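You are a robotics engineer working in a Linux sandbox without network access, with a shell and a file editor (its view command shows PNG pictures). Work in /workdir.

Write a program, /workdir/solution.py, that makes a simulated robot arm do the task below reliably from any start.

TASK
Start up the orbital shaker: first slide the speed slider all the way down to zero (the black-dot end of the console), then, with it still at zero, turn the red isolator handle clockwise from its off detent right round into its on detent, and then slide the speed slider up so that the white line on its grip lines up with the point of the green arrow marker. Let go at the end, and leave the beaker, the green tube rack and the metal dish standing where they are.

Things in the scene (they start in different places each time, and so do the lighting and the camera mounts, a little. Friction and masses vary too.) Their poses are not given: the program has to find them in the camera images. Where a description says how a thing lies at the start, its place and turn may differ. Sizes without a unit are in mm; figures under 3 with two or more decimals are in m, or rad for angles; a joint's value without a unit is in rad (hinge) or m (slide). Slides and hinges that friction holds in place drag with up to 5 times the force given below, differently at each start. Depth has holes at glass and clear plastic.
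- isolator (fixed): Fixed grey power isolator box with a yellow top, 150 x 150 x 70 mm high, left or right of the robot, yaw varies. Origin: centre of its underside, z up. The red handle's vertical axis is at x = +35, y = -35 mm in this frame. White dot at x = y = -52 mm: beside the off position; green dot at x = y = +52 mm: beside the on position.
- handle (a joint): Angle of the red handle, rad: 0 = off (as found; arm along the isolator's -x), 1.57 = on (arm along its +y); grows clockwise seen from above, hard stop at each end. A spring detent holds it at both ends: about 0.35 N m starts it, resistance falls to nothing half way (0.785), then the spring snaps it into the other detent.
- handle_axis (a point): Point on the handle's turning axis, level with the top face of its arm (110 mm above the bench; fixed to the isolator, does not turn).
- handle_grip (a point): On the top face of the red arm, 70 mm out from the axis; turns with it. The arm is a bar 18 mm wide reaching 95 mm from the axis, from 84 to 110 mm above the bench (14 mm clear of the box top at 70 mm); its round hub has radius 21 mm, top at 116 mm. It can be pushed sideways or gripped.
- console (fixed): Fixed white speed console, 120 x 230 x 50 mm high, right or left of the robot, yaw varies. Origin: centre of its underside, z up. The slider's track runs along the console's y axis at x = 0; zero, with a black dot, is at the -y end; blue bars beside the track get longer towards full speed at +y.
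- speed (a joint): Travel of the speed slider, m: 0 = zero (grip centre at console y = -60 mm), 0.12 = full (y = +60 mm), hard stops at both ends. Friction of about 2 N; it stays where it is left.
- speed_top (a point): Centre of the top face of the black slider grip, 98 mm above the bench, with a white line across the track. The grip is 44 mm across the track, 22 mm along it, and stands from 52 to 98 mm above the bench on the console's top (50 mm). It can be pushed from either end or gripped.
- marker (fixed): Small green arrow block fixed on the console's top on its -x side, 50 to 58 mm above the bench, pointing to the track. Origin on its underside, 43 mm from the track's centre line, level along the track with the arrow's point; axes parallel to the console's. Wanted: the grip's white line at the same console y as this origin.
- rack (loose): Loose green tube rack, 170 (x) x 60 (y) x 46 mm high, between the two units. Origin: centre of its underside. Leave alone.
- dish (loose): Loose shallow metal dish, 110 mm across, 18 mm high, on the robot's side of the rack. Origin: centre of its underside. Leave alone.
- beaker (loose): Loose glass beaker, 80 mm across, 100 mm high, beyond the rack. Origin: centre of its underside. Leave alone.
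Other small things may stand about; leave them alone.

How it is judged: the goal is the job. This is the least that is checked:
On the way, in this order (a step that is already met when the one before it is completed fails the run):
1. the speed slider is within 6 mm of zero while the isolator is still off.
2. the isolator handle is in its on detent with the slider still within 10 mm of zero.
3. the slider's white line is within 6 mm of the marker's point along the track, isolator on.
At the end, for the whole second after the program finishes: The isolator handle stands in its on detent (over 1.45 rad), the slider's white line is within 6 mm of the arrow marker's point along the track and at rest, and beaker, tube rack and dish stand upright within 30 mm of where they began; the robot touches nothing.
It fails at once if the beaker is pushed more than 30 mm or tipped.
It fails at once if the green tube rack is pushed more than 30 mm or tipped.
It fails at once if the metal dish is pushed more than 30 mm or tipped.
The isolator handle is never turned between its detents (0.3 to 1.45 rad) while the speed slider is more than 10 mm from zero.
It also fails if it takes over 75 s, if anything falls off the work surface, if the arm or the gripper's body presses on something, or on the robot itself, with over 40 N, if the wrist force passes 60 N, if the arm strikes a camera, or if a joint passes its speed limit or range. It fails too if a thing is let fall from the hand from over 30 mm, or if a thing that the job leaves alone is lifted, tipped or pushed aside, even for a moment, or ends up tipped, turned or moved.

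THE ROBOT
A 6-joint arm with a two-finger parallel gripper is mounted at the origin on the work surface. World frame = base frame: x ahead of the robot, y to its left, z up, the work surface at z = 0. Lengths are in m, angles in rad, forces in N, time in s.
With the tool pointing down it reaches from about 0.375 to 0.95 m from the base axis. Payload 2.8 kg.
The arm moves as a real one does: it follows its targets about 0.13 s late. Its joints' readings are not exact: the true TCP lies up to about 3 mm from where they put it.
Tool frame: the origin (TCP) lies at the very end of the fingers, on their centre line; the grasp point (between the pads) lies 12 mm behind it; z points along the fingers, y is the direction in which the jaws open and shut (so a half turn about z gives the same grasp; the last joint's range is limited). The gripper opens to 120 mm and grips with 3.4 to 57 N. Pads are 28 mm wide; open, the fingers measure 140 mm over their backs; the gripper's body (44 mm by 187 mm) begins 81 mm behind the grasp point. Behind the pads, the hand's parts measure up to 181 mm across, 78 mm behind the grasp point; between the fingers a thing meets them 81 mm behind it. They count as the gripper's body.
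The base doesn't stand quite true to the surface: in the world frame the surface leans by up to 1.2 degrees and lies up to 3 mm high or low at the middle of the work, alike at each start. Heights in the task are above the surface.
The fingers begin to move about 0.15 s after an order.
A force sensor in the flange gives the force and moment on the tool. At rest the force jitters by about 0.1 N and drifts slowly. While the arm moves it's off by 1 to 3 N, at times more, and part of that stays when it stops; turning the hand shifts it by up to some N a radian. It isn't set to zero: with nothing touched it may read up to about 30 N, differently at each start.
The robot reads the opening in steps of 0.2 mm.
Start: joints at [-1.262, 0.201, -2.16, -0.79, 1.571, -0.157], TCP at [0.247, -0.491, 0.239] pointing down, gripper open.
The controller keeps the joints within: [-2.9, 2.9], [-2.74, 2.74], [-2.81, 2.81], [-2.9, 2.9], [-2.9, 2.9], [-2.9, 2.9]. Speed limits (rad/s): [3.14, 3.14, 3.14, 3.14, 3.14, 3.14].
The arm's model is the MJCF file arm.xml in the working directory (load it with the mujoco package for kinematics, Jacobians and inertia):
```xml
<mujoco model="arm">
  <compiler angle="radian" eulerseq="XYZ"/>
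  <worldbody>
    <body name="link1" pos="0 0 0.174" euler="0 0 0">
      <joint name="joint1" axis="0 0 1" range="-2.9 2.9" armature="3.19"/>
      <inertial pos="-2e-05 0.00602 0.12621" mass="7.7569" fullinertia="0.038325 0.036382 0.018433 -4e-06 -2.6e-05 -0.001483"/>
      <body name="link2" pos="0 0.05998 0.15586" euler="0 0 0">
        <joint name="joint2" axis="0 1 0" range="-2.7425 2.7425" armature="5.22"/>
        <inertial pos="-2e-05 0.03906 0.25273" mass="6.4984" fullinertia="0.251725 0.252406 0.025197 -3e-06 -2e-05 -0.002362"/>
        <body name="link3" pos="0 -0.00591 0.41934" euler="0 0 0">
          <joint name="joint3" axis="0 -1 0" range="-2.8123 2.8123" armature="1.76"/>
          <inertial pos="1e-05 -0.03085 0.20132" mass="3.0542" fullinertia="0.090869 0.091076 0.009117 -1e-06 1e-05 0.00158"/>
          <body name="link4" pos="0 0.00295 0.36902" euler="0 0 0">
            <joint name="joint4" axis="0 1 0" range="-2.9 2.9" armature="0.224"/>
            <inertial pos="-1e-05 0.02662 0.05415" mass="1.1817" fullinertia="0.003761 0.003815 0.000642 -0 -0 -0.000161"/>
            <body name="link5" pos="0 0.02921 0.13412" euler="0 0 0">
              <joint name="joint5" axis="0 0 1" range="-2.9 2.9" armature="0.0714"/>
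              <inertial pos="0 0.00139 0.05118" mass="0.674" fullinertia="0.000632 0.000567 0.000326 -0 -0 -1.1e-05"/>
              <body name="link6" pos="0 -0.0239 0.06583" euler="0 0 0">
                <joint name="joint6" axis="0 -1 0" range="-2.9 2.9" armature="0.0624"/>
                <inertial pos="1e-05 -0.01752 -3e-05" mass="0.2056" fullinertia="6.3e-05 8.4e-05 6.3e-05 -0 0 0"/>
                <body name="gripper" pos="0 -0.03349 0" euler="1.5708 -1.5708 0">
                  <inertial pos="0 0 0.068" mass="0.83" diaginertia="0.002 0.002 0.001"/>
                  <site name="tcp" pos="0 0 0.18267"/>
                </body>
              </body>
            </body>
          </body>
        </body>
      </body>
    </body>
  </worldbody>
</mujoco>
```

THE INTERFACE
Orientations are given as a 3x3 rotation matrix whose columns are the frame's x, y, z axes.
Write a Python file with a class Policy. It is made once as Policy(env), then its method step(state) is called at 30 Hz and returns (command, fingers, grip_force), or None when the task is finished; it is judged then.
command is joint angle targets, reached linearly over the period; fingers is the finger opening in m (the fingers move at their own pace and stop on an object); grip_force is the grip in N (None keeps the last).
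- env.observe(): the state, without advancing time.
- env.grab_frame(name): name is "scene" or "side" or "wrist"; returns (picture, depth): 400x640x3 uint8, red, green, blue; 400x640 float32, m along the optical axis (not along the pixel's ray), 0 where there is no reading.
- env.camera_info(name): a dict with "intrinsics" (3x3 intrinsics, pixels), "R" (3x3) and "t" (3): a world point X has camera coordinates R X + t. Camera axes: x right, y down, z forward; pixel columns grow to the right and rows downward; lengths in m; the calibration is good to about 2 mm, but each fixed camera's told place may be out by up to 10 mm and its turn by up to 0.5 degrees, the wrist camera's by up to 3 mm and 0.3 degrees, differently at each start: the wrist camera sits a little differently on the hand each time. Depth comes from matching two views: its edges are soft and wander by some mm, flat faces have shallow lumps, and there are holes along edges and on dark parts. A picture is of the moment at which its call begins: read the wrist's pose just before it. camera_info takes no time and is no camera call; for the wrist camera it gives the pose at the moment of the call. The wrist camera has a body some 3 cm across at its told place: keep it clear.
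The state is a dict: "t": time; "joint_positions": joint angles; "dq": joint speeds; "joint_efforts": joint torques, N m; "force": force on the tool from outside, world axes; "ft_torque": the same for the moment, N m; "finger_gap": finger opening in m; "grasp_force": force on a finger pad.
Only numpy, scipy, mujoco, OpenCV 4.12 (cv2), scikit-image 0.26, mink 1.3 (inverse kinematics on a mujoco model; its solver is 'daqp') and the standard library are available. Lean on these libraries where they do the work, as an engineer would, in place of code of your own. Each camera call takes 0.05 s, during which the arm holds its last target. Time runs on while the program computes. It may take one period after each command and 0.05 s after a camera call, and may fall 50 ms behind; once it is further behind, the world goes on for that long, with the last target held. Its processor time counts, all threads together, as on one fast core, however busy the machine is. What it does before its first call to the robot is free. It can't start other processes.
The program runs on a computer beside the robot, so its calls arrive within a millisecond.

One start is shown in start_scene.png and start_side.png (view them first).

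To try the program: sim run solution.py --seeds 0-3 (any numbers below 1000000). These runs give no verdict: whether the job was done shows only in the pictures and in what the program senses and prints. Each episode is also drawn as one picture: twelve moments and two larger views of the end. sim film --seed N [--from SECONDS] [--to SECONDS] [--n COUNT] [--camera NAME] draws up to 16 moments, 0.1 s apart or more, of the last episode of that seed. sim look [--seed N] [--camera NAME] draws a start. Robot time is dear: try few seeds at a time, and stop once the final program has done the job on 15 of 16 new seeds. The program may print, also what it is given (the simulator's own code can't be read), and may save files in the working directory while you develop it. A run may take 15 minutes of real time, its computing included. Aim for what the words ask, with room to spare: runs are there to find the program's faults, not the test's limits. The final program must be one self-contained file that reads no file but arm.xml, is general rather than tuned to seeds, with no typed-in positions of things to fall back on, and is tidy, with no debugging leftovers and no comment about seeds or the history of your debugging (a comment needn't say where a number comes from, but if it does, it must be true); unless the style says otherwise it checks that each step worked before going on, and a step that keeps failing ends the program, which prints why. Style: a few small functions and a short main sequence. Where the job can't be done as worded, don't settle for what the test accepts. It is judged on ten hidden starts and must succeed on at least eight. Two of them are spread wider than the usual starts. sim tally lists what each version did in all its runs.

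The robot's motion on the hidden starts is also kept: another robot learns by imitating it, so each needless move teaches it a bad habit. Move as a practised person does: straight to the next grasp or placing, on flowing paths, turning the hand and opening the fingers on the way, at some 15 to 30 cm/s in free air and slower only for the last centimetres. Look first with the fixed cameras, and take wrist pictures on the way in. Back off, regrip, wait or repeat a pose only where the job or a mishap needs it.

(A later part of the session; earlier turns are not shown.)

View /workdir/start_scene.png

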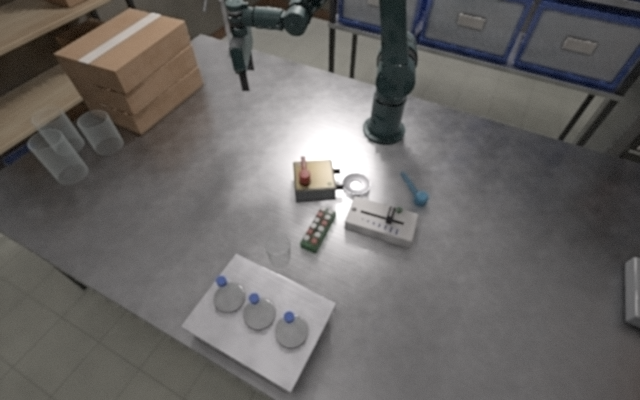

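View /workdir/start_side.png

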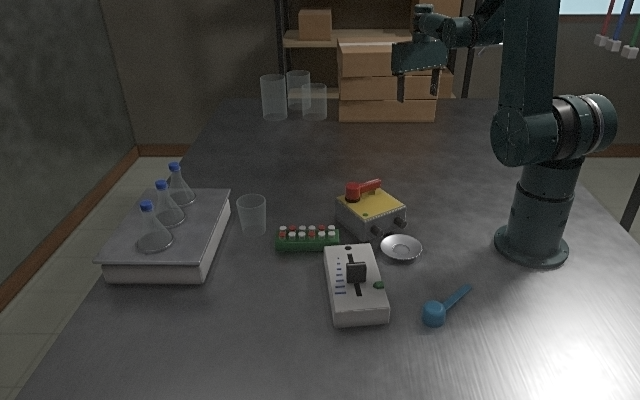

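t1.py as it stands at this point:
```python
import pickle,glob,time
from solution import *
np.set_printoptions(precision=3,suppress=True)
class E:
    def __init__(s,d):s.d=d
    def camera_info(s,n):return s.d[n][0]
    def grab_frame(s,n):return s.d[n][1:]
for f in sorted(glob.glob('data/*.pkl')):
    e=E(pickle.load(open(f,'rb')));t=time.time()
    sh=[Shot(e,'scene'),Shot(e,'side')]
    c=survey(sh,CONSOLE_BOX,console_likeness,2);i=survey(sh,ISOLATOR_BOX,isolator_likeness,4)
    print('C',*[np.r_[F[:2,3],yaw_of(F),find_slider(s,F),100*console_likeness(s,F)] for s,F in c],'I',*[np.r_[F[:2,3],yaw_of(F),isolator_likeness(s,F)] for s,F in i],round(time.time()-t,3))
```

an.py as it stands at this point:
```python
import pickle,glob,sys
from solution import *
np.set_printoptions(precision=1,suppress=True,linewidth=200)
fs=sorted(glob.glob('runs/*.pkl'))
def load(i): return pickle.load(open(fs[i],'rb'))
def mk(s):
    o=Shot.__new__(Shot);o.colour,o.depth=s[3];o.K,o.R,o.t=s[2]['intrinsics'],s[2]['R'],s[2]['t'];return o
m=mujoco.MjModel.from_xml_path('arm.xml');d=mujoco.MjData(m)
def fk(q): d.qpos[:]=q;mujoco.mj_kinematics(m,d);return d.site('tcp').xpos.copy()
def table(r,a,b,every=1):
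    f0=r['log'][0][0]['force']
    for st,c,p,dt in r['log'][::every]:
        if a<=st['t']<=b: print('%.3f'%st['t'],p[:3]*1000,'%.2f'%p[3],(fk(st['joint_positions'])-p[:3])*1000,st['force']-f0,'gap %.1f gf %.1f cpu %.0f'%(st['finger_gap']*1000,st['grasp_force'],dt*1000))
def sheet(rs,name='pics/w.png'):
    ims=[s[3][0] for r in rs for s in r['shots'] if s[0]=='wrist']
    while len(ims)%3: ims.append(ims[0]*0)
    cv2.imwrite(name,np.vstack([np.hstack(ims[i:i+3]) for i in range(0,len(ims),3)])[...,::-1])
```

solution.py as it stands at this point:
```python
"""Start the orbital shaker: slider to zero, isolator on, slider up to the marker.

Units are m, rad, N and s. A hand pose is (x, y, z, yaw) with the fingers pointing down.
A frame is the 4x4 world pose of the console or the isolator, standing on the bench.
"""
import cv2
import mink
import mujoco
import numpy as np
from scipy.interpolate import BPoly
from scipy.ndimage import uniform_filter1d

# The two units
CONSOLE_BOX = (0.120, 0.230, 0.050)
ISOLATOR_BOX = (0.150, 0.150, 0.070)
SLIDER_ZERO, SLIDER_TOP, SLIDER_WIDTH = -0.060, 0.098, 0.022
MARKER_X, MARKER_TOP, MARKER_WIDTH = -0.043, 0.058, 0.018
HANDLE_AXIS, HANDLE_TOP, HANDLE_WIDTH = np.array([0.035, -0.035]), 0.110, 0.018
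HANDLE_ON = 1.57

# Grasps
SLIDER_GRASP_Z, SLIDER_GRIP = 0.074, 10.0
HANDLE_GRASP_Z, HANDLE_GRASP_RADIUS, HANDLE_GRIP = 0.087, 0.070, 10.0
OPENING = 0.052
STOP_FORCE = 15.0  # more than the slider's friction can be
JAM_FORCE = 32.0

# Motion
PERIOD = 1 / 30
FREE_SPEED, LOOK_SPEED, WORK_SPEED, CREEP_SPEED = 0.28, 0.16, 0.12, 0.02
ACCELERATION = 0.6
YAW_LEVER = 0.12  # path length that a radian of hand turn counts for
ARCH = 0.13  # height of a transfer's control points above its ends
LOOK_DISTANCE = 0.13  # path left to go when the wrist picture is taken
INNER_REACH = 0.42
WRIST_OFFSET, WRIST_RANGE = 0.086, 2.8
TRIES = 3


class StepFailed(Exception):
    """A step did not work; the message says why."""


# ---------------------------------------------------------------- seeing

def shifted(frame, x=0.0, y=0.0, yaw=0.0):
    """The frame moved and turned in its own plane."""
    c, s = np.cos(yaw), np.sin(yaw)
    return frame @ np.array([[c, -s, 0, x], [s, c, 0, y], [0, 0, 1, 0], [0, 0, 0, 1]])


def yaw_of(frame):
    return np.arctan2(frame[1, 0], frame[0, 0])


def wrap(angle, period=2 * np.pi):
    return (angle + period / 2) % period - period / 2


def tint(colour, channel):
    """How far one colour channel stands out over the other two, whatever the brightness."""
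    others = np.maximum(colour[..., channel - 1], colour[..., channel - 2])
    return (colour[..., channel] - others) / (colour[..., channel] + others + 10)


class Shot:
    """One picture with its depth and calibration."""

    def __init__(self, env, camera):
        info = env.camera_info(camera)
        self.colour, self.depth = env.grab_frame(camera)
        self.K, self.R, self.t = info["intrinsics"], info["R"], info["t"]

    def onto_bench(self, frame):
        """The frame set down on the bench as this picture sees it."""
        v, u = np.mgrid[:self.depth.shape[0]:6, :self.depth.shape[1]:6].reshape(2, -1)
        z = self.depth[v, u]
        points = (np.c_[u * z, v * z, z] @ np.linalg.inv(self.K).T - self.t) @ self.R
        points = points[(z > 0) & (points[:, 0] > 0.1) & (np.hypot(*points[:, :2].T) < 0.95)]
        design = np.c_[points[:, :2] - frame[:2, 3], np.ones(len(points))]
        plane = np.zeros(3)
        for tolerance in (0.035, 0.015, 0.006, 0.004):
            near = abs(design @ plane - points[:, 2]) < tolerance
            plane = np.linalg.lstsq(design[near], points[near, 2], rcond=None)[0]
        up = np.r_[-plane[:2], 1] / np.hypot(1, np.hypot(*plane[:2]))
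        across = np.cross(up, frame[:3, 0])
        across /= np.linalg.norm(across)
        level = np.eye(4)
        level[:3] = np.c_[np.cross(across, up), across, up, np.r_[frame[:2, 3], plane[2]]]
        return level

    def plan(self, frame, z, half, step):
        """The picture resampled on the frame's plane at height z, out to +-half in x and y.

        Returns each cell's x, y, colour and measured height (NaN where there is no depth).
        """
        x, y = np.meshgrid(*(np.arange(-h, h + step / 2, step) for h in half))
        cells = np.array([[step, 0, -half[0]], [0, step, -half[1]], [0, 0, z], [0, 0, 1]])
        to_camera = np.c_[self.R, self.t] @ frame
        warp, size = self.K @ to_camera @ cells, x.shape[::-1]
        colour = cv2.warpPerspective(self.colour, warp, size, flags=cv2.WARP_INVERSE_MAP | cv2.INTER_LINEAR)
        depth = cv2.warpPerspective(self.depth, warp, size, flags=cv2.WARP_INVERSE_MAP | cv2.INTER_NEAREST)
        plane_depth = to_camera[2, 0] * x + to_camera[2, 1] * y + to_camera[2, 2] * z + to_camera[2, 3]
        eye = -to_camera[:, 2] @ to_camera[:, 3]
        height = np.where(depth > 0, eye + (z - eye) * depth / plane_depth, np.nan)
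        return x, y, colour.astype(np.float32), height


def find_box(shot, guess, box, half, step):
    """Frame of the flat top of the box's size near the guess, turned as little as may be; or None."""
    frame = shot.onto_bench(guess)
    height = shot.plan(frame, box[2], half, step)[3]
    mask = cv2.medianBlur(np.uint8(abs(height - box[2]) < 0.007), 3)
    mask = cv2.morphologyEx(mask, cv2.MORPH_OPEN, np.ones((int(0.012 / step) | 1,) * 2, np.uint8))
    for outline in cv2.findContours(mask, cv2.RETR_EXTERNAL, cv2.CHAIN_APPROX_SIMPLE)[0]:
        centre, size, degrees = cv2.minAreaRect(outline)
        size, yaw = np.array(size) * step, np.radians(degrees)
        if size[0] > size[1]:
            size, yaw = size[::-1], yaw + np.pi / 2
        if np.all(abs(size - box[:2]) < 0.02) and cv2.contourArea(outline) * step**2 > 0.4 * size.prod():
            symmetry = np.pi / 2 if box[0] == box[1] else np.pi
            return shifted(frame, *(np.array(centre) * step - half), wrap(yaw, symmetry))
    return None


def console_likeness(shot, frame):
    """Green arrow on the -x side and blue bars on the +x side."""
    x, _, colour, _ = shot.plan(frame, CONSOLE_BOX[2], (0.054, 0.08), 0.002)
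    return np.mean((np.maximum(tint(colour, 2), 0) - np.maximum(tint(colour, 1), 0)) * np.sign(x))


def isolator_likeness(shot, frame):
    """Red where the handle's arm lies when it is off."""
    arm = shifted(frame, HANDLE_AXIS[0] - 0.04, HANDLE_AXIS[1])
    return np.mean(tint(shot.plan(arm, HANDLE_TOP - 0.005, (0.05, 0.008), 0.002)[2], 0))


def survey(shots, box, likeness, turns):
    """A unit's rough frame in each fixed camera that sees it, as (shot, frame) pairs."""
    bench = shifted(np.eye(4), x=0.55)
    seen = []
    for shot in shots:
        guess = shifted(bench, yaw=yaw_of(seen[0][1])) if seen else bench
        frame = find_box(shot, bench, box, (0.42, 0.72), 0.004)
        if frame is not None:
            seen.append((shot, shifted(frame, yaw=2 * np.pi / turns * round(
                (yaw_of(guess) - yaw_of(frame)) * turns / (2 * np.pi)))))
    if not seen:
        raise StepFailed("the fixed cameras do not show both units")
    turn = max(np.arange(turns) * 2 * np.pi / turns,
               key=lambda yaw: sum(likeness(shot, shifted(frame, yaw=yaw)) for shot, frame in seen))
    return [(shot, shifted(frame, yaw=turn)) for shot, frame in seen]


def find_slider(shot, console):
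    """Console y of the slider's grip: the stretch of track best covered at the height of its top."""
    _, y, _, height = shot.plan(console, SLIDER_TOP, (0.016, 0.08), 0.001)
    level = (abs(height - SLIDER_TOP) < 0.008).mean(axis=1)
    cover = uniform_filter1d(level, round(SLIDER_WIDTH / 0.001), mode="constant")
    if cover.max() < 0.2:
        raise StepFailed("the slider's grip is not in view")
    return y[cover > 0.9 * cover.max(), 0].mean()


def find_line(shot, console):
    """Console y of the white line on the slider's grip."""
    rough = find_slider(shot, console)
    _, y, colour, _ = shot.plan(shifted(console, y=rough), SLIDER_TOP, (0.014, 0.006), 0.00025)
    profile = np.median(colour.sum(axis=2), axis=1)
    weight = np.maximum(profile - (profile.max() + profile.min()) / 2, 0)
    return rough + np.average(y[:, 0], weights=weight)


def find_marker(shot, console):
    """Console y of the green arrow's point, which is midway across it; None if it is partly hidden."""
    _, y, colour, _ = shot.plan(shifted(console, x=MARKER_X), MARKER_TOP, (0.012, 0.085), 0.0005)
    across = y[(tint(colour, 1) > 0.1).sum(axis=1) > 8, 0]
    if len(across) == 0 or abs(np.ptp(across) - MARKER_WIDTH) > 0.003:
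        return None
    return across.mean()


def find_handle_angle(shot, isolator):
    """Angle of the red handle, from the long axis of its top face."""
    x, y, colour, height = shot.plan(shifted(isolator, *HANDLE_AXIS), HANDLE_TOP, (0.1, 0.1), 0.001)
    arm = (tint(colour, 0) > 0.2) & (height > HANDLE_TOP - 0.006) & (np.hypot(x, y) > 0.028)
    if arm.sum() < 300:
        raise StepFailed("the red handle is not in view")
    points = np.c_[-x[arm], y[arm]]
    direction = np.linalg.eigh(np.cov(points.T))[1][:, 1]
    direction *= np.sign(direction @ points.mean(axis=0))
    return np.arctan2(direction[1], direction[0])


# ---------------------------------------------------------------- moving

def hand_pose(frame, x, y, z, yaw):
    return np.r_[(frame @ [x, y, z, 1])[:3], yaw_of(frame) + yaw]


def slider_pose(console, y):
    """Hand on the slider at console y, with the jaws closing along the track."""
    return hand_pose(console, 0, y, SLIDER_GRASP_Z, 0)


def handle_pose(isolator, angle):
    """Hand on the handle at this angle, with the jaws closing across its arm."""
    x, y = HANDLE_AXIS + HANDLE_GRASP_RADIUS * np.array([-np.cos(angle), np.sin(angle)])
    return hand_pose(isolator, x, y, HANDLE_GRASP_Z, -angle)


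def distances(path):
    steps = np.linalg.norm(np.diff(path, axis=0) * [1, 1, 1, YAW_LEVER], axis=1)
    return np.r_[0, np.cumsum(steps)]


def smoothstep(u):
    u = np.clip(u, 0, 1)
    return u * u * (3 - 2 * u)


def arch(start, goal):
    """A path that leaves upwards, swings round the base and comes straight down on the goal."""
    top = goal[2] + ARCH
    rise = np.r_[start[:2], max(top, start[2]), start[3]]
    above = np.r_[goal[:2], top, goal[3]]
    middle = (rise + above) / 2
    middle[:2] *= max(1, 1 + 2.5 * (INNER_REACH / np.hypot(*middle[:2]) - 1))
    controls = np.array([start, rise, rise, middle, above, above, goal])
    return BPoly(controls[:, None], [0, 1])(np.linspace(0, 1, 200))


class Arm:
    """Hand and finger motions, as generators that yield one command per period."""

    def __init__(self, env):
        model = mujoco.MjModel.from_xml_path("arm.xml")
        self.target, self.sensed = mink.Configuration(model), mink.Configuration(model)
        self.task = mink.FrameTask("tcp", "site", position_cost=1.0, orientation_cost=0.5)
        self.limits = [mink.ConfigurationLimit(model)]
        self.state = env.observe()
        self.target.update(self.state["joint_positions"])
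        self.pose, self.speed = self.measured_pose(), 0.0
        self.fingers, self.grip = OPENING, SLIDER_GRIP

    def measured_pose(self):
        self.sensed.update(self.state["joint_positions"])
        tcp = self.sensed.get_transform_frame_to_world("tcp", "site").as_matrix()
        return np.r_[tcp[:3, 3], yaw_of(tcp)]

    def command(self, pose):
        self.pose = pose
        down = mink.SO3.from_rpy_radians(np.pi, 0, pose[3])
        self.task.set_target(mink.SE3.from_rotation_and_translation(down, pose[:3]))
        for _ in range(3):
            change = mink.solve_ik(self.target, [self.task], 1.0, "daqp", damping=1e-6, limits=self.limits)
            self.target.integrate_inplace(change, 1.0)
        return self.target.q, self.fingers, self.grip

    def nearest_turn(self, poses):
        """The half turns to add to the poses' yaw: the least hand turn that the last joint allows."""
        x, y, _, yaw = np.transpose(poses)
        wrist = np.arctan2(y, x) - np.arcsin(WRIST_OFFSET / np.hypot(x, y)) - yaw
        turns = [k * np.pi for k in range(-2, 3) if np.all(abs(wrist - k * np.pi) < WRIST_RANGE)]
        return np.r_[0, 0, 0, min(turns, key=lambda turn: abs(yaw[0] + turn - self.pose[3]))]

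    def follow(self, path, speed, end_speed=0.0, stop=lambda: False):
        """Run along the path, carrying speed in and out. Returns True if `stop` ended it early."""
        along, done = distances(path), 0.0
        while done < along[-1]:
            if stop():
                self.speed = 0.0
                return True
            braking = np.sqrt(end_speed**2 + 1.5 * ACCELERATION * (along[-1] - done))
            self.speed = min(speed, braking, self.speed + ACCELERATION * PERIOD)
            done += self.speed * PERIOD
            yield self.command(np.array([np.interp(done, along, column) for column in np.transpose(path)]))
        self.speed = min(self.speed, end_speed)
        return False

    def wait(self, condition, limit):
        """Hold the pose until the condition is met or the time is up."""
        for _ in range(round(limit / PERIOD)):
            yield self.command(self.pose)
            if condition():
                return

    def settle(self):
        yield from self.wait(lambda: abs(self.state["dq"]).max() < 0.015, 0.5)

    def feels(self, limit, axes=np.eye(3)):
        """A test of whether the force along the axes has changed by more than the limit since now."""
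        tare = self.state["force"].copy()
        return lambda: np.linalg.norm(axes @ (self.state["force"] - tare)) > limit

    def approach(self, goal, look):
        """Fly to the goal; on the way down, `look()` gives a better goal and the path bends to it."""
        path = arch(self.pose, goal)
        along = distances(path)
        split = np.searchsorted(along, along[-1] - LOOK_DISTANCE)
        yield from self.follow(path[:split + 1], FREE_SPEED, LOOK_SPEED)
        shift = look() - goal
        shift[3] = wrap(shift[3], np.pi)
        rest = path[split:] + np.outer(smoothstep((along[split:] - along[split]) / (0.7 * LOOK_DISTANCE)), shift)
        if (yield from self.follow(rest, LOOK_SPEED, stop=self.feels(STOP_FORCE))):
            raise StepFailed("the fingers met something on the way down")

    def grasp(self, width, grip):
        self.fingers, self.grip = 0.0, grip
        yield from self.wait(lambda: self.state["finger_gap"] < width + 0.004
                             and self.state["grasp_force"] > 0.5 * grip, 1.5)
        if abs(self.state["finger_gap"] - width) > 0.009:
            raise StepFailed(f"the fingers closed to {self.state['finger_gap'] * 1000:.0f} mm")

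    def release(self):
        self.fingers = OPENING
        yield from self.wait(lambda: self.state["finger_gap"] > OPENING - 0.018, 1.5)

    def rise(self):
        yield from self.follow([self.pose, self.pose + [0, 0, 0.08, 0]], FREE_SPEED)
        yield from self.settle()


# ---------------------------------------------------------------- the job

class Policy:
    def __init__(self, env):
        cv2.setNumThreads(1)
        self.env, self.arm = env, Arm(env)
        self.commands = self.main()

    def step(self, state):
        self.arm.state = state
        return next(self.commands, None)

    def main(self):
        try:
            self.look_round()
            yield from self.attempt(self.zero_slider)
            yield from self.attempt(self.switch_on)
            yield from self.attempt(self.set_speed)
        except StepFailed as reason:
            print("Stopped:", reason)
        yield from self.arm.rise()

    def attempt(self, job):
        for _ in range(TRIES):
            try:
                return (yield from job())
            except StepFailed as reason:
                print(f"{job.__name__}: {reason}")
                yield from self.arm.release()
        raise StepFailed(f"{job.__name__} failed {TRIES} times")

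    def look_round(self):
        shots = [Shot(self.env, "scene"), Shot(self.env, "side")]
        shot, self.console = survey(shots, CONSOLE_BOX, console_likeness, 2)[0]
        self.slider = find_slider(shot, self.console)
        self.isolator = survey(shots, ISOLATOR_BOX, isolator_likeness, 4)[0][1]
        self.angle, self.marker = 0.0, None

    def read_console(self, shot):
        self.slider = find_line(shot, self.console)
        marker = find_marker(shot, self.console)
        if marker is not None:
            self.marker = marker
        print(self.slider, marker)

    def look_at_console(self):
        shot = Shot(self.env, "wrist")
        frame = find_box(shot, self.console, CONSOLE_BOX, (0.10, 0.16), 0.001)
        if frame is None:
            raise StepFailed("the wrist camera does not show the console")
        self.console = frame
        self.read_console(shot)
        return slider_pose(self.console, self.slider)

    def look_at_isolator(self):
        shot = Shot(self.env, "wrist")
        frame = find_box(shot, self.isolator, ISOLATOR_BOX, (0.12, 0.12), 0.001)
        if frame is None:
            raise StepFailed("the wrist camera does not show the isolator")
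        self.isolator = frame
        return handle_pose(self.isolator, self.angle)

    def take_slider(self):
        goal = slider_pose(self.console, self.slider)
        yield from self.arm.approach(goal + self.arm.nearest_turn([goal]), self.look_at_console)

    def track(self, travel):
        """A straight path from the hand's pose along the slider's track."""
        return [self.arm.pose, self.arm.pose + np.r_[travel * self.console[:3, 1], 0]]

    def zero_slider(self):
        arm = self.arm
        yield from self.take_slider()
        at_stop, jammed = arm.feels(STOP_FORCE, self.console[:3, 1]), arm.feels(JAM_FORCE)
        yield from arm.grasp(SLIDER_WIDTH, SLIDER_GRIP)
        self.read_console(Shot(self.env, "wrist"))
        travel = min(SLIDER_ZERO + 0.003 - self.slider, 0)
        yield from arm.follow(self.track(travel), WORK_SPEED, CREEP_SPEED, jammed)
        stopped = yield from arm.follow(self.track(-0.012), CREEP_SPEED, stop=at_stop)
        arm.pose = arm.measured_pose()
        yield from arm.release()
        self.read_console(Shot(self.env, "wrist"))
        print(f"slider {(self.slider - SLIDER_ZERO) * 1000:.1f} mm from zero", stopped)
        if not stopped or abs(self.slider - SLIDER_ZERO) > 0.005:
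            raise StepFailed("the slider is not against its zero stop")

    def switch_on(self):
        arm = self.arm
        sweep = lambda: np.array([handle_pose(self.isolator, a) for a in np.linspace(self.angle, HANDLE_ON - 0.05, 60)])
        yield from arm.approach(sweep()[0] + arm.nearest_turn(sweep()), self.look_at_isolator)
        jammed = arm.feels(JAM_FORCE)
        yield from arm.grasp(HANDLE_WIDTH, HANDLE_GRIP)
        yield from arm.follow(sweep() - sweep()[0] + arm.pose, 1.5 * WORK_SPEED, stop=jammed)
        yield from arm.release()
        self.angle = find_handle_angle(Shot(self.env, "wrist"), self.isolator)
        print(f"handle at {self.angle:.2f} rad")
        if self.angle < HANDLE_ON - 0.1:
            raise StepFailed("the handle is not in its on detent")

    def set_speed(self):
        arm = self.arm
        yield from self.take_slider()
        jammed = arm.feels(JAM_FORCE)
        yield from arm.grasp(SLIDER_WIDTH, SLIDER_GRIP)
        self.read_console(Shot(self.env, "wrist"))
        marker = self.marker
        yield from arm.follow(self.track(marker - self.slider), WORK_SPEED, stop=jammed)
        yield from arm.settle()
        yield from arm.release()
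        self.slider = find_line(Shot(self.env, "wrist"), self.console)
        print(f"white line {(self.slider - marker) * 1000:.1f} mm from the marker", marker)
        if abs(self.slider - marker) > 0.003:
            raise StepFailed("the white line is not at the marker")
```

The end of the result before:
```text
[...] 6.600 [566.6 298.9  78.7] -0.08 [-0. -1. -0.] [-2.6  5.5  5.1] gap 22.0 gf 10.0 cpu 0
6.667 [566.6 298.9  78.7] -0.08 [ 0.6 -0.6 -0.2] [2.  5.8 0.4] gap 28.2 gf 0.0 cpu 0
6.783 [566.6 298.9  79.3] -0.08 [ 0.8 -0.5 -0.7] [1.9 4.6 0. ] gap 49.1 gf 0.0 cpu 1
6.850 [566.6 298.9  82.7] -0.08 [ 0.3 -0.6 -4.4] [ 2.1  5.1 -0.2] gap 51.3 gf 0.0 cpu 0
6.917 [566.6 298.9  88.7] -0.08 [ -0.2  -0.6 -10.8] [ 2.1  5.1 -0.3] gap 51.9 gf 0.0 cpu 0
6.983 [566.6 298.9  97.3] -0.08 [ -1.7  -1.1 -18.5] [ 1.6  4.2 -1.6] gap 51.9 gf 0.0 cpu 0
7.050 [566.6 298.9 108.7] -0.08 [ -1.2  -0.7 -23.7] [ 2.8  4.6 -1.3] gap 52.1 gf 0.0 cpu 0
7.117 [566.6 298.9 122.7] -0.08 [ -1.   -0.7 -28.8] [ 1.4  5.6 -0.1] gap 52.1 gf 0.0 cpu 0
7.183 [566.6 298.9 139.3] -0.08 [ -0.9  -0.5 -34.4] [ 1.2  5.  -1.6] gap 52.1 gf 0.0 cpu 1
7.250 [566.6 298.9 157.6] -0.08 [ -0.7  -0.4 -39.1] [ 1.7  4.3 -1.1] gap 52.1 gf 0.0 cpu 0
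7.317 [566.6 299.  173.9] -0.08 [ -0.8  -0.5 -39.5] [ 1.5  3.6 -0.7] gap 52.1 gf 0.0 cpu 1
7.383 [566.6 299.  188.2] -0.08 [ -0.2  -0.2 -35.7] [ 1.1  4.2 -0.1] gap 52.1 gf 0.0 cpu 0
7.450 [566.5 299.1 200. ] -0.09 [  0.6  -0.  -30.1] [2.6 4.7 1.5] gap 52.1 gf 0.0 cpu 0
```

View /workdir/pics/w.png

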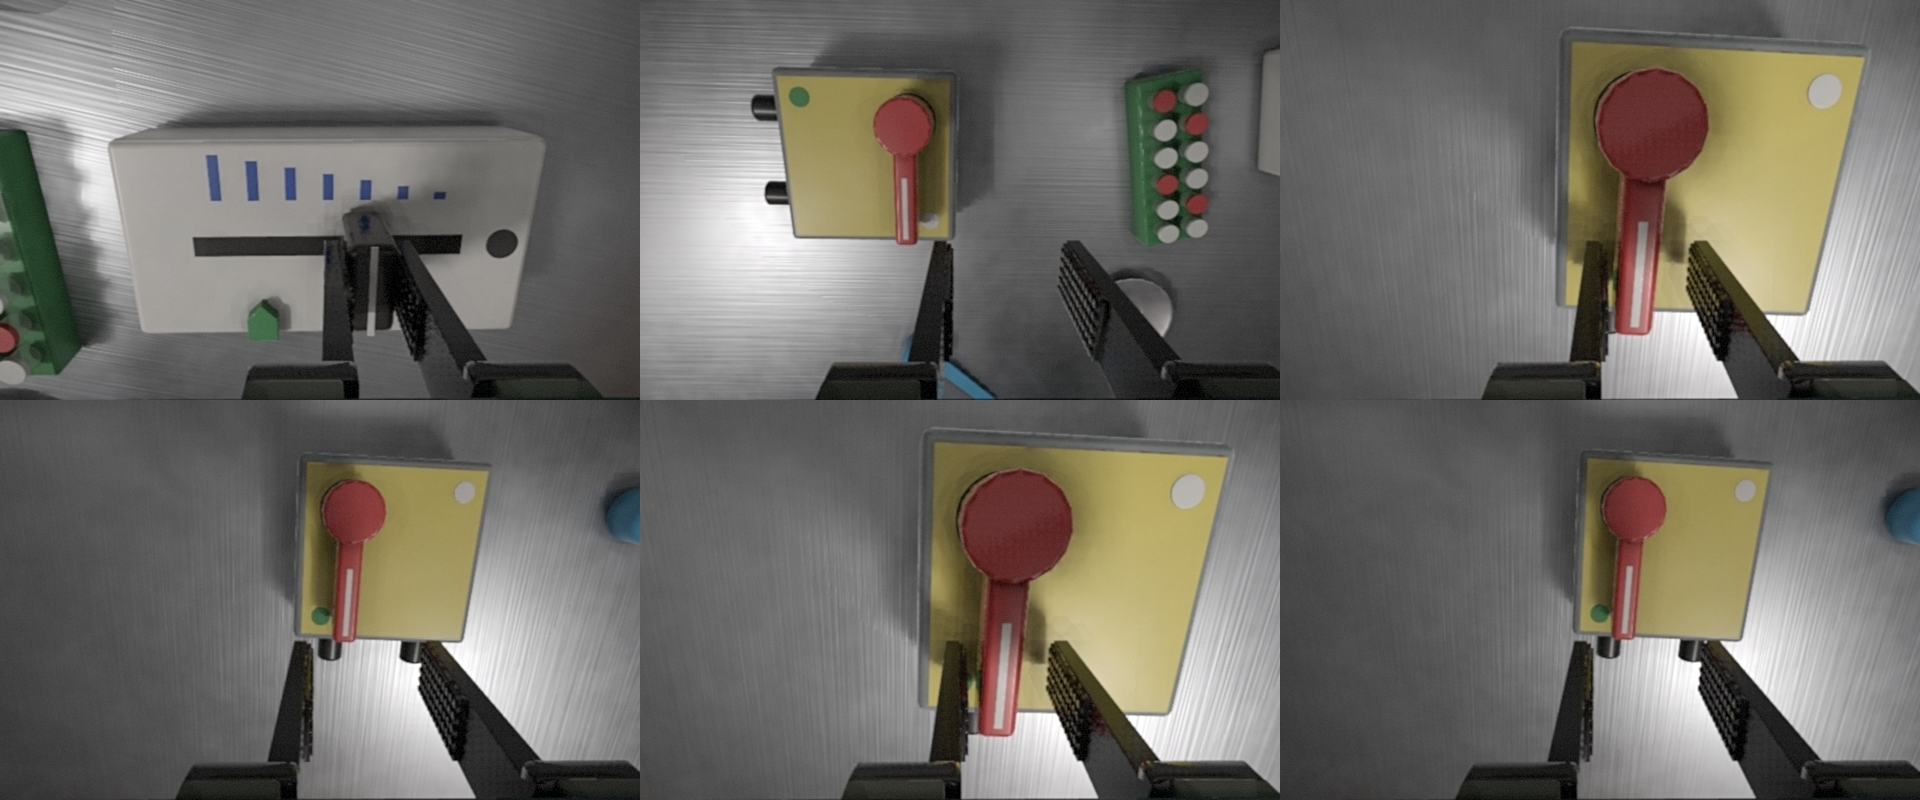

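```bash
cd /workdir; cat > solution.py <<'E'
"""Start the orbital shaker: slider to zero, isolator on, slider up to the marker.

Units are m, rad, N and s. A hand pose is (x, y, z, yaw) with the fingers pointing down.
A frame is the 4x4 world pose of the console or the isolator, standing on the bench.
"""
from collections import deque

import cv2
import mink
import mujoco
import numpy as np
from scipy.interpolate import BPoly
from scipy.ndimage import uniform_filter1d

# The console and the isolator, each in its own frame
CONSOLE_BOX = (0.120, 0.230, 0.050)
SLIDER_ZERO, SLIDER_TOP, SLIDER_WIDTH = -0.060, 0.098, 0.022
MARKER_X, MARKER_Z, MARKER_WIDTH = -0.047, 0.054, 0.020  # middle of the arrow's broad part
ISOLATOR_BOX = (0.150, 0.150, 0.070)
HANDLE_AXIS, HANDLE_TOP, HANDLE_WIDTH, HANDLE_ON = np.array([0.035, -0.035]), 0.110, 0.018, 1.57

# Grasps and checks
SLIDER_GRASP_Z, HANDLE_GRASP_Z, HANDLE_GRASP_RADIUS = 0.074, 0.087, 0.070
OPENING, GRIP = 0.052, 10.0
STOP_FORCE, BUMP_FORCE, JAM_FORCE = 5.0, 15.0, 38.0
SLIDER_TOLERANCE, HANDLE_TOLERANCE = 0.003, 0.1
TRIES = 3

# Motion
PERIOD, LAG_PERIODS = 1 / 30, 3
FREE_SPEED, NEAR_SPEED, SLIDE_SPEED, CREEP_SPEED = 0.28, 0.17, 0.12, 0.03
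ACCELERATION, BRAKING = 0.6, 0.45
YAW_LEVER = 0.12  # path length that a radian of hand turn counts for
ARCH_HEIGHT = 0.13
LOOK_DISTANCE = 0.13  # path left to go when the wrist picture is taken
INNER_REACH = 0.42
WRIST_OFFSET, WRIST_RANGE = 0.086, 2.8


class StepFailed(Exception):
    """A step did not work; the message says why."""


# ---------------------------------------------------------------- seeing

def shifted(frame, x=0.0, y=0.0, yaw=0.0):
    """The frame moved and turned in its own plane."""
    c, s = np.cos(yaw), np.sin(yaw)
    return frame @ np.array([[c, -s, 0, x], [s, c, 0, y], [0, 0, 1, 0], [0, 0, 0, 1]])


def yaw_of(frame):
    return np.arctan2(frame[1, 0], frame[0, 0])


def wrap(angle, period):
    return (angle + period / 2) % period - period / 2


def symmetry(box):
    """The least turn after which the box's outline looks the same."""
    return np.pi / 2 if box[0] == box[1] else np.pi


def tint(colour, name):
    """How far one colour channel stands out over the other two, whatever the brightness."""
    channel = ("red", "green", "blue").index(name)
    others = np.maximum(colour[..., channel - 1], colour[..., channel - 2])
    return (colour[..., channel] - others) / (colour[..., channel] + others + 10)


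class Shot:
    """One picture with its depth and calibration."""

    def __init__(self, env, camera):
        info = env.camera_info(camera)
        self.colour, self.depth = env.grab_frame(camera)
        self.K, self.R, self.t = info["intrinsics"], info["R"], info["t"]

    def onto_bench(self, frame):
        """The frame set down on the bench's plane as this picture sees it."""
        v, u = np.mgrid[:self.depth.shape[0]:6, :self.depth.shape[1]:6].reshape(2, -1)
        z = self.depth[v, u]
        points = (np.c_[u * z, v * z, z] @ np.linalg.inv(self.K).T - self.t) @ self.R
        points = points[(z > 0) & (points[:, 0] > 0.1) & (np.hypot(*points[:, :2].T) < 0.95)]
        design = np.c_[points[:, :2] - frame[:2, 3], np.ones(len(points))]
        plane = np.zeros(3)
        for tolerance in (0.035, 0.015, 0.006, 0.004):
            near = abs(design @ plane - points[:, 2]) < tolerance
            plane = np.linalg.lstsq(design[near], points[near, 2], rcond=None)[0]
        up = np.r_[-plane[:2], 1]
        across = np.cross(up, frame[:3, 0])
        axes = np.c_[np.cross(across, up), across, up]
        level = np.eye(4)
        level[:3] = np.c_[axes / np.linalg.norm(axes, axis=0), np.r_[frame[:2, 3], plane[2]]]
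        return level

    def plan(self, frame, z, half, step):
        """The picture resampled on the frame's plane at height z, out to +-half in x and y.

        Returns each cell's x, y, colour and measured height (NaN where there is no depth).
        """
        x, y = np.meshgrid(*(np.arange(-h, h + step / 2, step) for h in half))
        cells = np.array([[step, 0, -half[0]], [0, step, -half[1]], [0, 0, z], [0, 0, 1]])
        to_camera = np.c_[self.R, self.t] @ frame
        colour, depth = (
            cv2.warpPerspective(image, self.K @ to_camera @ cells, x.shape[::-1], flags=cv2.WARP_INVERSE_MAP | mode)
            for image, mode in ((self.colour, cv2.INTER_LINEAR), (self.depth, cv2.INTER_NEAREST)))
        plane_depth = to_camera[2, 0] * x + to_camera[2, 1] * y + to_camera[2, 2] * z + to_camera[2, 3]
        camera_height = -to_camera[:, 2] @ to_camera[:, 3]
        height = camera_height + (z - camera_height) * depth / plane_depth
        return x, y, colour.astype(np.float32), np.where(depth > 0, height, np.nan)


def find_box(shot, guess, box, half, step):
    """Frame of a flat top of the box's size and height, turned least from the guess; or None."""
    frame = shot.onto_bench(guess)
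    height = shot.plan(frame, box[2], half, step)[3]
    mask = cv2.medianBlur(np.uint8(abs(height - box[2]) < 0.007), 3)
    mask = cv2.morphologyEx(mask, cv2.MORPH_OPEN, np.ones((int(0.012 / step) | 1,) * 2, np.uint8))
    for outline in cv2.findContours(mask, cv2.RETR_EXTERNAL, cv2.CHAIN_APPROX_SIMPLE)[0]:
        centre, size, degrees = cv2.minAreaRect(outline)
        size, yaw = np.array(size) * step, np.radians(degrees)
        if size[0] > size[1]:
            size, yaw = size[::-1], yaw + np.pi / 2
        if np.all(abs(size - box[:2]) < 0.02) and cv2.contourArea(outline) * step**2 > 0.4 * size.prod():
            return shifted(frame, *(np.array(centre) * step - half), wrap(yaw, symmetry(box)))
    return None


def console_likeness(shot, frame):
    """High when the green arrow lies on the frame's -x side and the blue bars on its +x side."""
    x, _, colour, _ = shot.plan(frame, CONSOLE_BOX[2], (0.054, 0.08), 0.002)
    return np.mean((tint(colour, "blue").clip(0) - tint(colour, "green").clip(0)) * np.sign(x))


def isolator_likeness(shot, frame):
    """High when there is red where the handle's arm lies in its off detent."""
    arm = shifted(frame, HANDLE_AXIS[0] - 0.04, HANDLE_AXIS[1])
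    return np.mean(tint(shot.plan(arm, HANDLE_TOP - 0.005, (0.05, 0.008), 0.002)[2], "red"))


def survey(shots, name, box, likeness):
    """Search the arm's reach for a unit. Returns the first shot that shows it and its frame there."""
    for shot in shots:
        frame = find_box(shot, shifted(np.eye(4), x=0.55), box, (0.44, 0.76), 0.004)
        if frame is not None:
            options = [shifted(frame, yaw=yaw) for yaw in np.arange(0, 2 * np.pi, symmetry(box))]
            return shot, max(options, key=lambda option: sum(
                likeness(view, view.onto_bench(option)) for view in shots))
    raise StepFailed(f"the fixed cameras do not show the {name}")


def find_slider(shot, console):
    """Console y of the slider's grip: the stretch of track best covered at the height of its top."""
    _, y, _, height = shot.plan(console, SLIDER_TOP, (0.016, 0.08), 0.001)
    level = (abs(height - SLIDER_TOP) < 0.008).mean(axis=1)
    cover = uniform_filter1d(level, round(SLIDER_WIDTH / 0.001), mode="constant")
    if cover.max() < 0.15:
        raise StepFailed("the slider's grip is not in view")
    return y[cover > 0.9 * cover.max(), 0].mean()


def find_line(shot, console):
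    """Console y of the white line on the slider's grip."""
    rough = find_slider(shot, console)
    _, y, colour, _ = shot.plan(shifted(console, y=rough), SLIDER_TOP, (0.014, 0.006), 0.00025)
    brightness = np.median(colour.sum(axis=2), axis=1)
    return rough + y[brightness >= (brightness.max() + brightness.min()) / 2, 0].mean()


def find_marker(shot, console):
    """Console y of the green arrow's point, which is midway across it; None if it is partly hidden."""
    _, y, colour, _ = shot.plan(shifted(console, x=MARKER_X), MARKER_Z, (0.004, 0.085), 0.0005)
    green = tint(colour, "green").mean(axis=1)
    green -= np.median(green)
    across = y[green > max(0.4 * green.max(), 0.03), 0]
    if len(across) == 0 or abs(np.ptp(across) - MARKER_WIDTH) > 0.0035:
        return None
    return across.mean()


def find_handle_angle(shot, isolator):
    """Angle of the red handle, from the long axis of its arm's top face."""
    x, y, colour, height = shot.plan(shifted(isolator, *HANDLE_AXIS), HANDLE_TOP, (0.1, 0.1), 0.001)
    red = (tint(colour, "red") > 0.06) & (abs(height - HANDLE_TOP) < 0.005) & (np.hypot(x, y) > 0.032)
    outlines = cv2.findContours(np.uint8(red), cv2.RETR_EXTERNAL, cv2.CHAIN_APPROX_NONE)[0]
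    arm = max(outlines, key=len, default=[])
    if len(arm) < 100:
        raise StepFailed("the red handle is not in view")
    columns, rows = arm[:, 0].T
    points = np.c_[-x[rows, columns], y[rows, columns]]
    corners = cv2.boxPoints(cv2.minAreaRect(np.float32(points)))
    direction = max(np.diff(corners[:3], axis=0), key=np.linalg.norm)
    direction *= np.sign(direction @ points.mean(axis=0))
    return float(np.arctan2(direction[1], direction[0]))


# ---------------------------------------------------------------- moving

def hand_pose(frame, x, y, z, yaw):
    return np.r_[(frame @ [x, y, z, 1])[:3], yaw_of(frame) + yaw]


def slider_pose(console, y):
    """Hand on the slider at console y, with the jaws closing along the track."""
    return hand_pose(console, 0, y, SLIDER_GRASP_Z, 0)


def handle_sweep(isolator, start):
    """Hand poses that carry the handle from this angle to just short of its hard stop at on."""
    return np.array([
        hand_pose(isolator, *(HANDLE_AXIS + HANDLE_GRASP_RADIUS * np.array([-np.cos(angle), np.sin(angle)])),
                  HANDLE_GRASP_Z, -angle)
        for angle in np.linspace(start, HANDLE_ON - 0.04, 60)])


def distances(path):
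    steps = np.linalg.norm(np.diff(path, axis=0) * [1, 1, 1, YAW_LEVER], axis=1)
    return np.r_[0, np.cumsum(steps)]


def arch(start, goal):
    """A path that leaves upwards, keeps clear of the base and comes straight down on the goal."""
    above = goal + [0, 0, ARCH_HEIGHT, 0]
    risen = np.r_[start[:2], max(above[2], start[2]), start[3]]
    middle = (risen + above) / 2
    middle[:2] *= 1 + 3 * max(0, INNER_REACH / np.hypot(*middle[:2]) - 1)
    controls = np.array([start, risen, risen, middle, above, above, goal])
    return BPoly(controls[:, None], [0, 1])(np.linspace(0, 1, 200))


class Arm:
    """Hand and finger motions, as generators that yield one command per period."""

    def __init__(self, env):
        model = mujoco.MjModel.from_xml_path("arm.xml")
        self.target, self.sensed = mink.Configuration(model), mink.Configuration(model)
        self.task = mink.FrameTask("tcp", "site", position_cost=1.0, orientation_cost=0.5)
        self.limits = [mink.ConfigurationLimit(model)]
        self.state = env.observe()
        self.target.update(self.state["joint_positions"])
        self.pose, self.speed, self.fingers = self.measured_pose(), 0.0, OPENING

    def measured_pose(self):
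        self.sensed.update(self.state["joint_positions"])
        tcp = self.sensed.get_transform_frame_to_world("tcp", "site").as_matrix()
        return np.r_[tcp[:3, 3], yaw_of(tcp)]

    def command(self, pose):
        self.pose = pose
        down = mink.SO3.from_rpy_radians(np.pi, 0, pose[3])
        self.task.set_target(mink.SE3.from_rotation_and_translation(down, pose[:3]))
        for _ in range(3):
            change = mink.solve_ik(self.target, [self.task], 1.0, "daqp", damping=1e-6, limits=self.limits)
            self.target.integrate_inplace(change, 1.0)
        return self.target.q, self.fingers, GRIP

    def best_grasp(self, poses):
        """The first pose, give or take half turns: the nearest from which the last joint reaches them all."""
        x, y, _, yaw = np.transpose(poses)
        last_joint = np.arctan2(y, x) - np.arcsin(WRIST_OFFSET / np.hypot(x, y)) - yaw
        turns = [turn for turn in np.pi * np.arange(-2, 3) if np.all(abs(last_joint - turn) < WRIST_RANGE)]
        return poses[0] + [0, 0, 0, min(turns, key=lambda turn: abs(yaw[0] + turn - self.pose[3]))]

    def feels(self, limit, axes=np.eye(3)):
        """A test of whether the force along the axes has changed by more than the limit since now."""
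        tare = self.state["force"].copy()
        return lambda: np.linalg.norm(axes @ (self.state["force"] - tare)) > limit

    def stride(self, left, top_speed, end_speed):
        """The distance to cover in this period, speeding up and braking gently."""
        self.speed = min(top_speed, self.speed + ACCELERATION * PERIOD, np.sqrt(end_speed**2 + 2 * BRAKING * left))
        return min(self.speed * PERIOD, left if end_speed == 0 else np.inf)

    def follow(self, path, top_speed, end_speed=0.0, stop=lambda: False):
        """Run along the path, carrying speed in and out. Returns True if `stop` ended it early."""
        along, done = distances(path), 0.0
        while done < along[-1] - 1e-6:
            if stop():
                self.speed = 0.0
                return True
            done += self.stride(along[-1] - done, top_speed, end_speed)
            yield self.command(np.array([np.interp(done, along, column) for column in np.transpose(path)]))
        self.speed = min(self.speed, end_speed)
        return False

    def push(self, axis, travel, end_speed, jammed):
        """Move the hand by `travel` along the axis, going by its measured place, as a load holds it back."""
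        heading = np.r_[axis * np.sign(travel), 0]
        goal = self.measured_pose() @ heading + abs(travel)
        on_their_way = deque(maxlen=LAG_PERIODS)
        while (left := goal - self.measured_pose() @ heading - sum(on_their_way)) > 0.0002:
            if jammed() or self.pose @ heading > goal + 0.03:
                raise StepFailed("the slider is jammed")
            on_their_way.append(self.stride(left, SLIDE_SPEED, end_speed))
            yield self.command(self.pose + on_their_way[-1] * heading)
        self.speed = min(self.speed, end_speed)

    def wait(self, condition, limit):
        """Hold the pose until the condition is met or the time is up."""
        self.speed = 0.0
        for _ in range(round(limit / PERIOD)):
            yield self.command(self.pose)
            if condition():
                return

    def settle(self):
        yield from self.wait(lambda: abs(self.state["dq"]).max() < 0.02, 0.4)

    def approach(self, goal, look):
        """Fly to the goal; on the way down, `look()` gives a better goal and the path bends to it."""
        path = arch(self.pose, goal)
        along = distances(path)
        split = np.searchsorted(along, along[-1] - LOOK_DISTANCE)
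        yield from self.follow(path[:split + 1], FREE_SPEED, NEAR_SPEED)
        shift = look() - goal
        shift[3] = wrap(shift[3], np.pi)
        u = np.minimum((along[split:] - along[split]) / (0.7 * LOOK_DISTANCE), 1)
        descent = path[split:] + np.outer(u * u * (3 - 2 * u), shift)
        if (yield from self.follow(descent, NEAR_SPEED, stop=self.feels(BUMP_FORCE))):
            raise StepFailed("the fingers met something on the way down")

    def grasp(self, width):
        self.fingers = 0.0
        yield from self.wait(lambda: self.state["finger_gap"] < width + 0.003
                             and self.state["grasp_force"] > GRIP / 2, 1.0)
        if abs(self.state["finger_gap"] - width) > 0.01:
            raise StepFailed(f"the fingers closed to {self.state['finger_gap'] * 1000:.0f} mm")

    def release(self):
        """Stop pressing and open the fingers."""
        self.pose = np.r_[self.measured_pose()[:3], self.pose[3]]
        self.fingers = OPENING
        yield from self.wait(lambda: self.state["finger_gap"] > OPENING - 0.018, 1.0)

    def withdraw(self):
        yield from self.follow([self.pose, self.pose + [0, 0, 0.07, 0]], FREE_SPEED)
        yield from self.settle()


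# ---------------------------------------------------------------- the job

class Policy:
    def __init__(self, env):
        cv2.setNumThreads(1)
        self.env, self.arm = env, Arm(env)
        self.console = self.isolator = None  # frames
        self.slider = self.marker = None  # console y
        self.handle = 0.0  # angle
        self.commands = self.main()

    def step(self, state):
        self.arm.state = state
        return next(self.commands, None)

    def main(self):
        try:
            self.look_round()
            for job in (self.zero_slider, self.switch_on, self.set_speed):
                yield from self.attempt(job)
        except StepFailed as reason:
            print("Stopped:", reason)
        yield from self.arm.withdraw()

    def attempt(self, job):
        for _ in range(TRIES):
            try:
                return (yield from job())
            except StepFailed as reason:
                print(f"{job.__name__}: {reason}")
                yield from self.arm.release()
        raise StepFailed(f"{job.__name__} failed {TRIES} times")

    def look_round(self):
        shots = [Shot(self.env, "scene"), Shot(self.env, "side")]
        _, self.isolator = survey(shots, "isolator", ISOLATOR_BOX, isolator_likeness)
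        shot, self.console = survey(shots, "console", CONSOLE_BOX, console_likeness)
        self.slider = find_slider(shot, self.console)

    def read_console(self, shot):
        self.slider = find_line(shot, self.console)
        if (marker := find_marker(shot, self.console)) is not None:
            self.marker = marker

    def aim_at_slider(self):
        shot = Shot(self.env, "wrist")
        if (frame := find_box(shot, self.console, CONSOLE_BOX, (0.10, 0.16), 0.001)) is None:
            raise StepFailed("the wrist camera does not show the console")
        self.console = frame
        self.read_console(shot)
        return slider_pose(self.console, self.slider)

    def aim_at_handle(self):
        shot = Shot(self.env, "wrist")
        if (frame := find_box(shot, self.isolator, ISOLATOR_BOX, (0.12, 0.12), 0.001)) is None:
            raise StepFailed("the wrist camera does not show the isolator")
        self.isolator = frame
        return handle_sweep(self.isolator, self.handle)[0]

    def take_slider(self):
        """Grip the slider and see where that has left it. Returns the test for a jam."""
        arm = self.arm
        yield from arm.approach(arm.best_grasp([slider_pose(self.console, self.slider)]), self.aim_at_slider)
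        jammed = arm.feels(JAM_FORCE)
        yield from arm.grasp(SLIDER_WIDTH)
        self.read_console(Shot(self.env, "wrist"))
        return jammed

    def leave_slider(self, wanted, name):
        """Let go of the slider and check that it stands at the wanted console y."""
        yield from self.arm.release()
        self.slider = find_line(Shot(self.env, "wrist"), self.console)
        report = f"the white line is {(self.slider - wanted) * 1000:+.1f} mm from {name}"
        if abs(self.slider - wanted) > SLIDER_TOLERANCE:
            raise StepFailed(report)
        print("Done:", report)

    def zero_slider(self):
        arm = self.arm
        jammed = yield from self.take_slider()
        track = self.console[:3, 1]
        yield from arm.push(track, min(SLIDER_ZERO + 0.002 - self.slider, 0), CREEP_SPEED, jammed)
        onto_stop = [arm.pose, arm.pose - np.r_[0.015 * track, 0]]
        yield from arm.follow(onto_stop, CREEP_SPEED, stop=arm.feels(STOP_FORCE, track))
        yield from self.leave_slider(SLIDER_ZERO, "zero")

    def switch_on(self):
        arm = self.arm
        yield from arm.approach(arm.best_grasp(handle_sweep(self.isolator, self.handle)), self.aim_at_handle)
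        jammed = arm.feels(JAM_FORCE)
        yield from arm.grasp(HANDLE_WIDTH)
        sweep = handle_sweep(self.isolator, self.handle)
        yield from arm.follow(sweep - sweep[0] + arm.pose, NEAR_SPEED, stop=jammed)
        yield from arm.settle()
        yield from arm.release()
        self.handle = find_handle_angle(Shot(self.env, "wrist"), self.isolator)
        report = f"the handle stands at {self.handle:.2f} rad"
        if abs(self.handle - HANDLE_ON) > HANDLE_TOLERANCE:
            raise StepFailed(report)
        print("Done:", report)

    def set_speed(self):
        jammed = yield from self.take_slider()
        if self.marker is None:
            raise StepFailed("the green marker has not been seen")
        yield from self.arm.push(self.console[:3, 1], self.marker - self.slider, 0.0, jammed)
        yield from self.arm.settle()
        yield from self.leave_slider(self.marker, "the marker")
E
sed -i 's/^    c=survey.*/    c=[survey(sh,"c",CONSOLE_BOX,console_likeness),survey(sh[::-1],"c",CONSOLE_BOX,console_likeness)];i=[survey(x,"i",ISOLATOR_BOX,isolator_likeness) for x in (sh,sh[::-1])]/' t1.py; python t1.py
python - <<'E'
from an import *
for i in range(4):
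    r=load(i);F=r['console']
    for k,s in enumerate([mk(s) for s in r['shots'] if s[0]=='wrist']):
        if i==3 and k>=6: print('handle',find_handle_angle(s,r['isolator']));continue
        _, y, colour, _ = s.plan(shifted(F, x=MARKER_X), MARKER_Z, (0.004, 0.085), 0.0005)
        g=tint(colour,'green').mean(1);g-=np.median(g);a=y[g>max(.4*g.max(),.03),0]
        print('%.1f %.1f'%(find_slider(s,F)*1e3,find_line(s,F)*1e3),round(1e3*(find_marker(s,F) or 0),1),round(np.ptp(a),4),g.max())
E
```

```text
C [ 0.579  0.36  -0.1    0.037  0.02 ] [ 0.571  0.356 -0.097  0.041  0.939] I [ 0.446 -0.195  0.625  0.233] [ 0.437 -0.198  0.625  0.409] 0.106
C [ 0.612 -0.182  0.218 -0.018  0.142] [ 0.617 -0.178  0.23  -0.016  0.536] I [ 0.548  0.306 -0.     0.181] [ 0.548  0.314 -0.     0.372] 0.075
C [ 0.588 -0.217 -0.464  0.029  0.084] [ 0.602 -0.215 -0.464  0.03   0.414] I [ 0.621  0.267 -0.136  0.21 ] [ 0.632  0.269 -0.08   0.347] 0.087
C [ 0.45   0.239 -0.349  0.028  0.004] [ 0.445  0.248 -0.338  0.025  0.79 ] I [ 0.426 -0.184  0.359  0.226] [ 0.416 -0.169  0.387  0.379] 0.091
C [ 0.451  0.242 -0.464  0.055  0.069] [ 0.448  0.252 -0.474  0.054  0.649] I [ 0.45  -0.273 -0.095  0.269] [ 0.444 -0.262 -0.039  0.369] 0.083
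C [ 0.577 -0.305 -0.313  0.04   0.045] [ 0.586 -0.292 -0.355  0.039  0.402] I [ 0.514  0.17  -0.709  0.137] [ 0.519  0.177 -0.656  0.323] 0.072
C [ 0.579 -0.201 -0.165  0.054  0.052] [ 0.567 -0.187 -0.146  0.051  0.313] I [0.515 0.198 0.165 0.114] [0.506 0.21  0.165 0.362] 0.081
C [ 0.547 -0.244 -0.142 -0.006  0.021] [ 0.535 -0.238 -0.108 -0.003  0.34 ] I [ 0.458  0.216 -0.     0.185] [ 0.443  0.221 -0.053  0.229] 0.077
C [0.593 0.19  0.322 0.014 0.107] [0.602 0.189 0.322 0.016 0.747] I [ 0.47  -0.296 -0.785  0.267] [ 0.475 -0.303 -0.742  0.322] 0.08
C [0.595 0.214 0.412 0.04  0.119] [0.6   0.217 0.426 0.046 0.483] I [ 0.492 -0.283 -0.279  0.246] [ 0.495 -0.277 -0.219  0.343] 0.073
C [ 0.493 -0.318  0.338  0.037  0.019] [ 0.489 -0.322  0.343  0.036  0.356] I [ 0.526  0.304 -0.115  0.128] [ 0.517  0.312 -0.115  0.232] 0.086
C [ 0.451  0.319 -0.37   0.003  0.001] [ 0.443  0.33  -0.363 -0.002  0.497] I [ 0.585 -0.17  -0.464  0.138] [ 0.576 -0.164 -0.381  0.305] 0.077
C [ 0.505 -0.279 -0.387 -0.004  0.059] [ 0.512 -0.268 -0.389  0.002  0.476] I [ 0.466  0.121 -0.303  0.165] [ 0.478  0.135 -0.273  0.254] 0.083
C [ 0.587  0.306 -0.513  0.014  0.119] [ 0.577  0.309 -0.507  0.017  0.772] I [ 0.531 -0.29  -0.227  0.266] [ 0.523 -0.285 -0.083  0.407] 0.087
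-16.5 -17.0 38.3 0.0185 0.18794525
-48.0 -50.1 37.3 0.0185 0.19196239
-48.0 -49.5 37.5 0.018 0.20513555
-59.0 -60.6 37.5 0.019 0.19433874
-59.0 -60.0 37.8 0.0185 0.20714098
-59.0 -60.6 37.5 0.019 0.19882406
38.5 39.3 33.8 0.0175 0.13975477
-58.0 -58.5 33.8 0.0185 0.143972
-58.0 -59.9 33.8 0.0175 0.13834703
-59.0 -59.7 33.8 0.0185 0.15476654
-58.5 -59.9 34.0 0.018 0.13774984
-59.0 -59.3 33.8 0.0185 0.1464103
39.0 39.8 34.3 0.0175 0.14041433
Traceback (most recent call last):
  File "<stdin>", line 8, in <module>
ValueError: zero-size array to reduction operation maximum which has no identity
```

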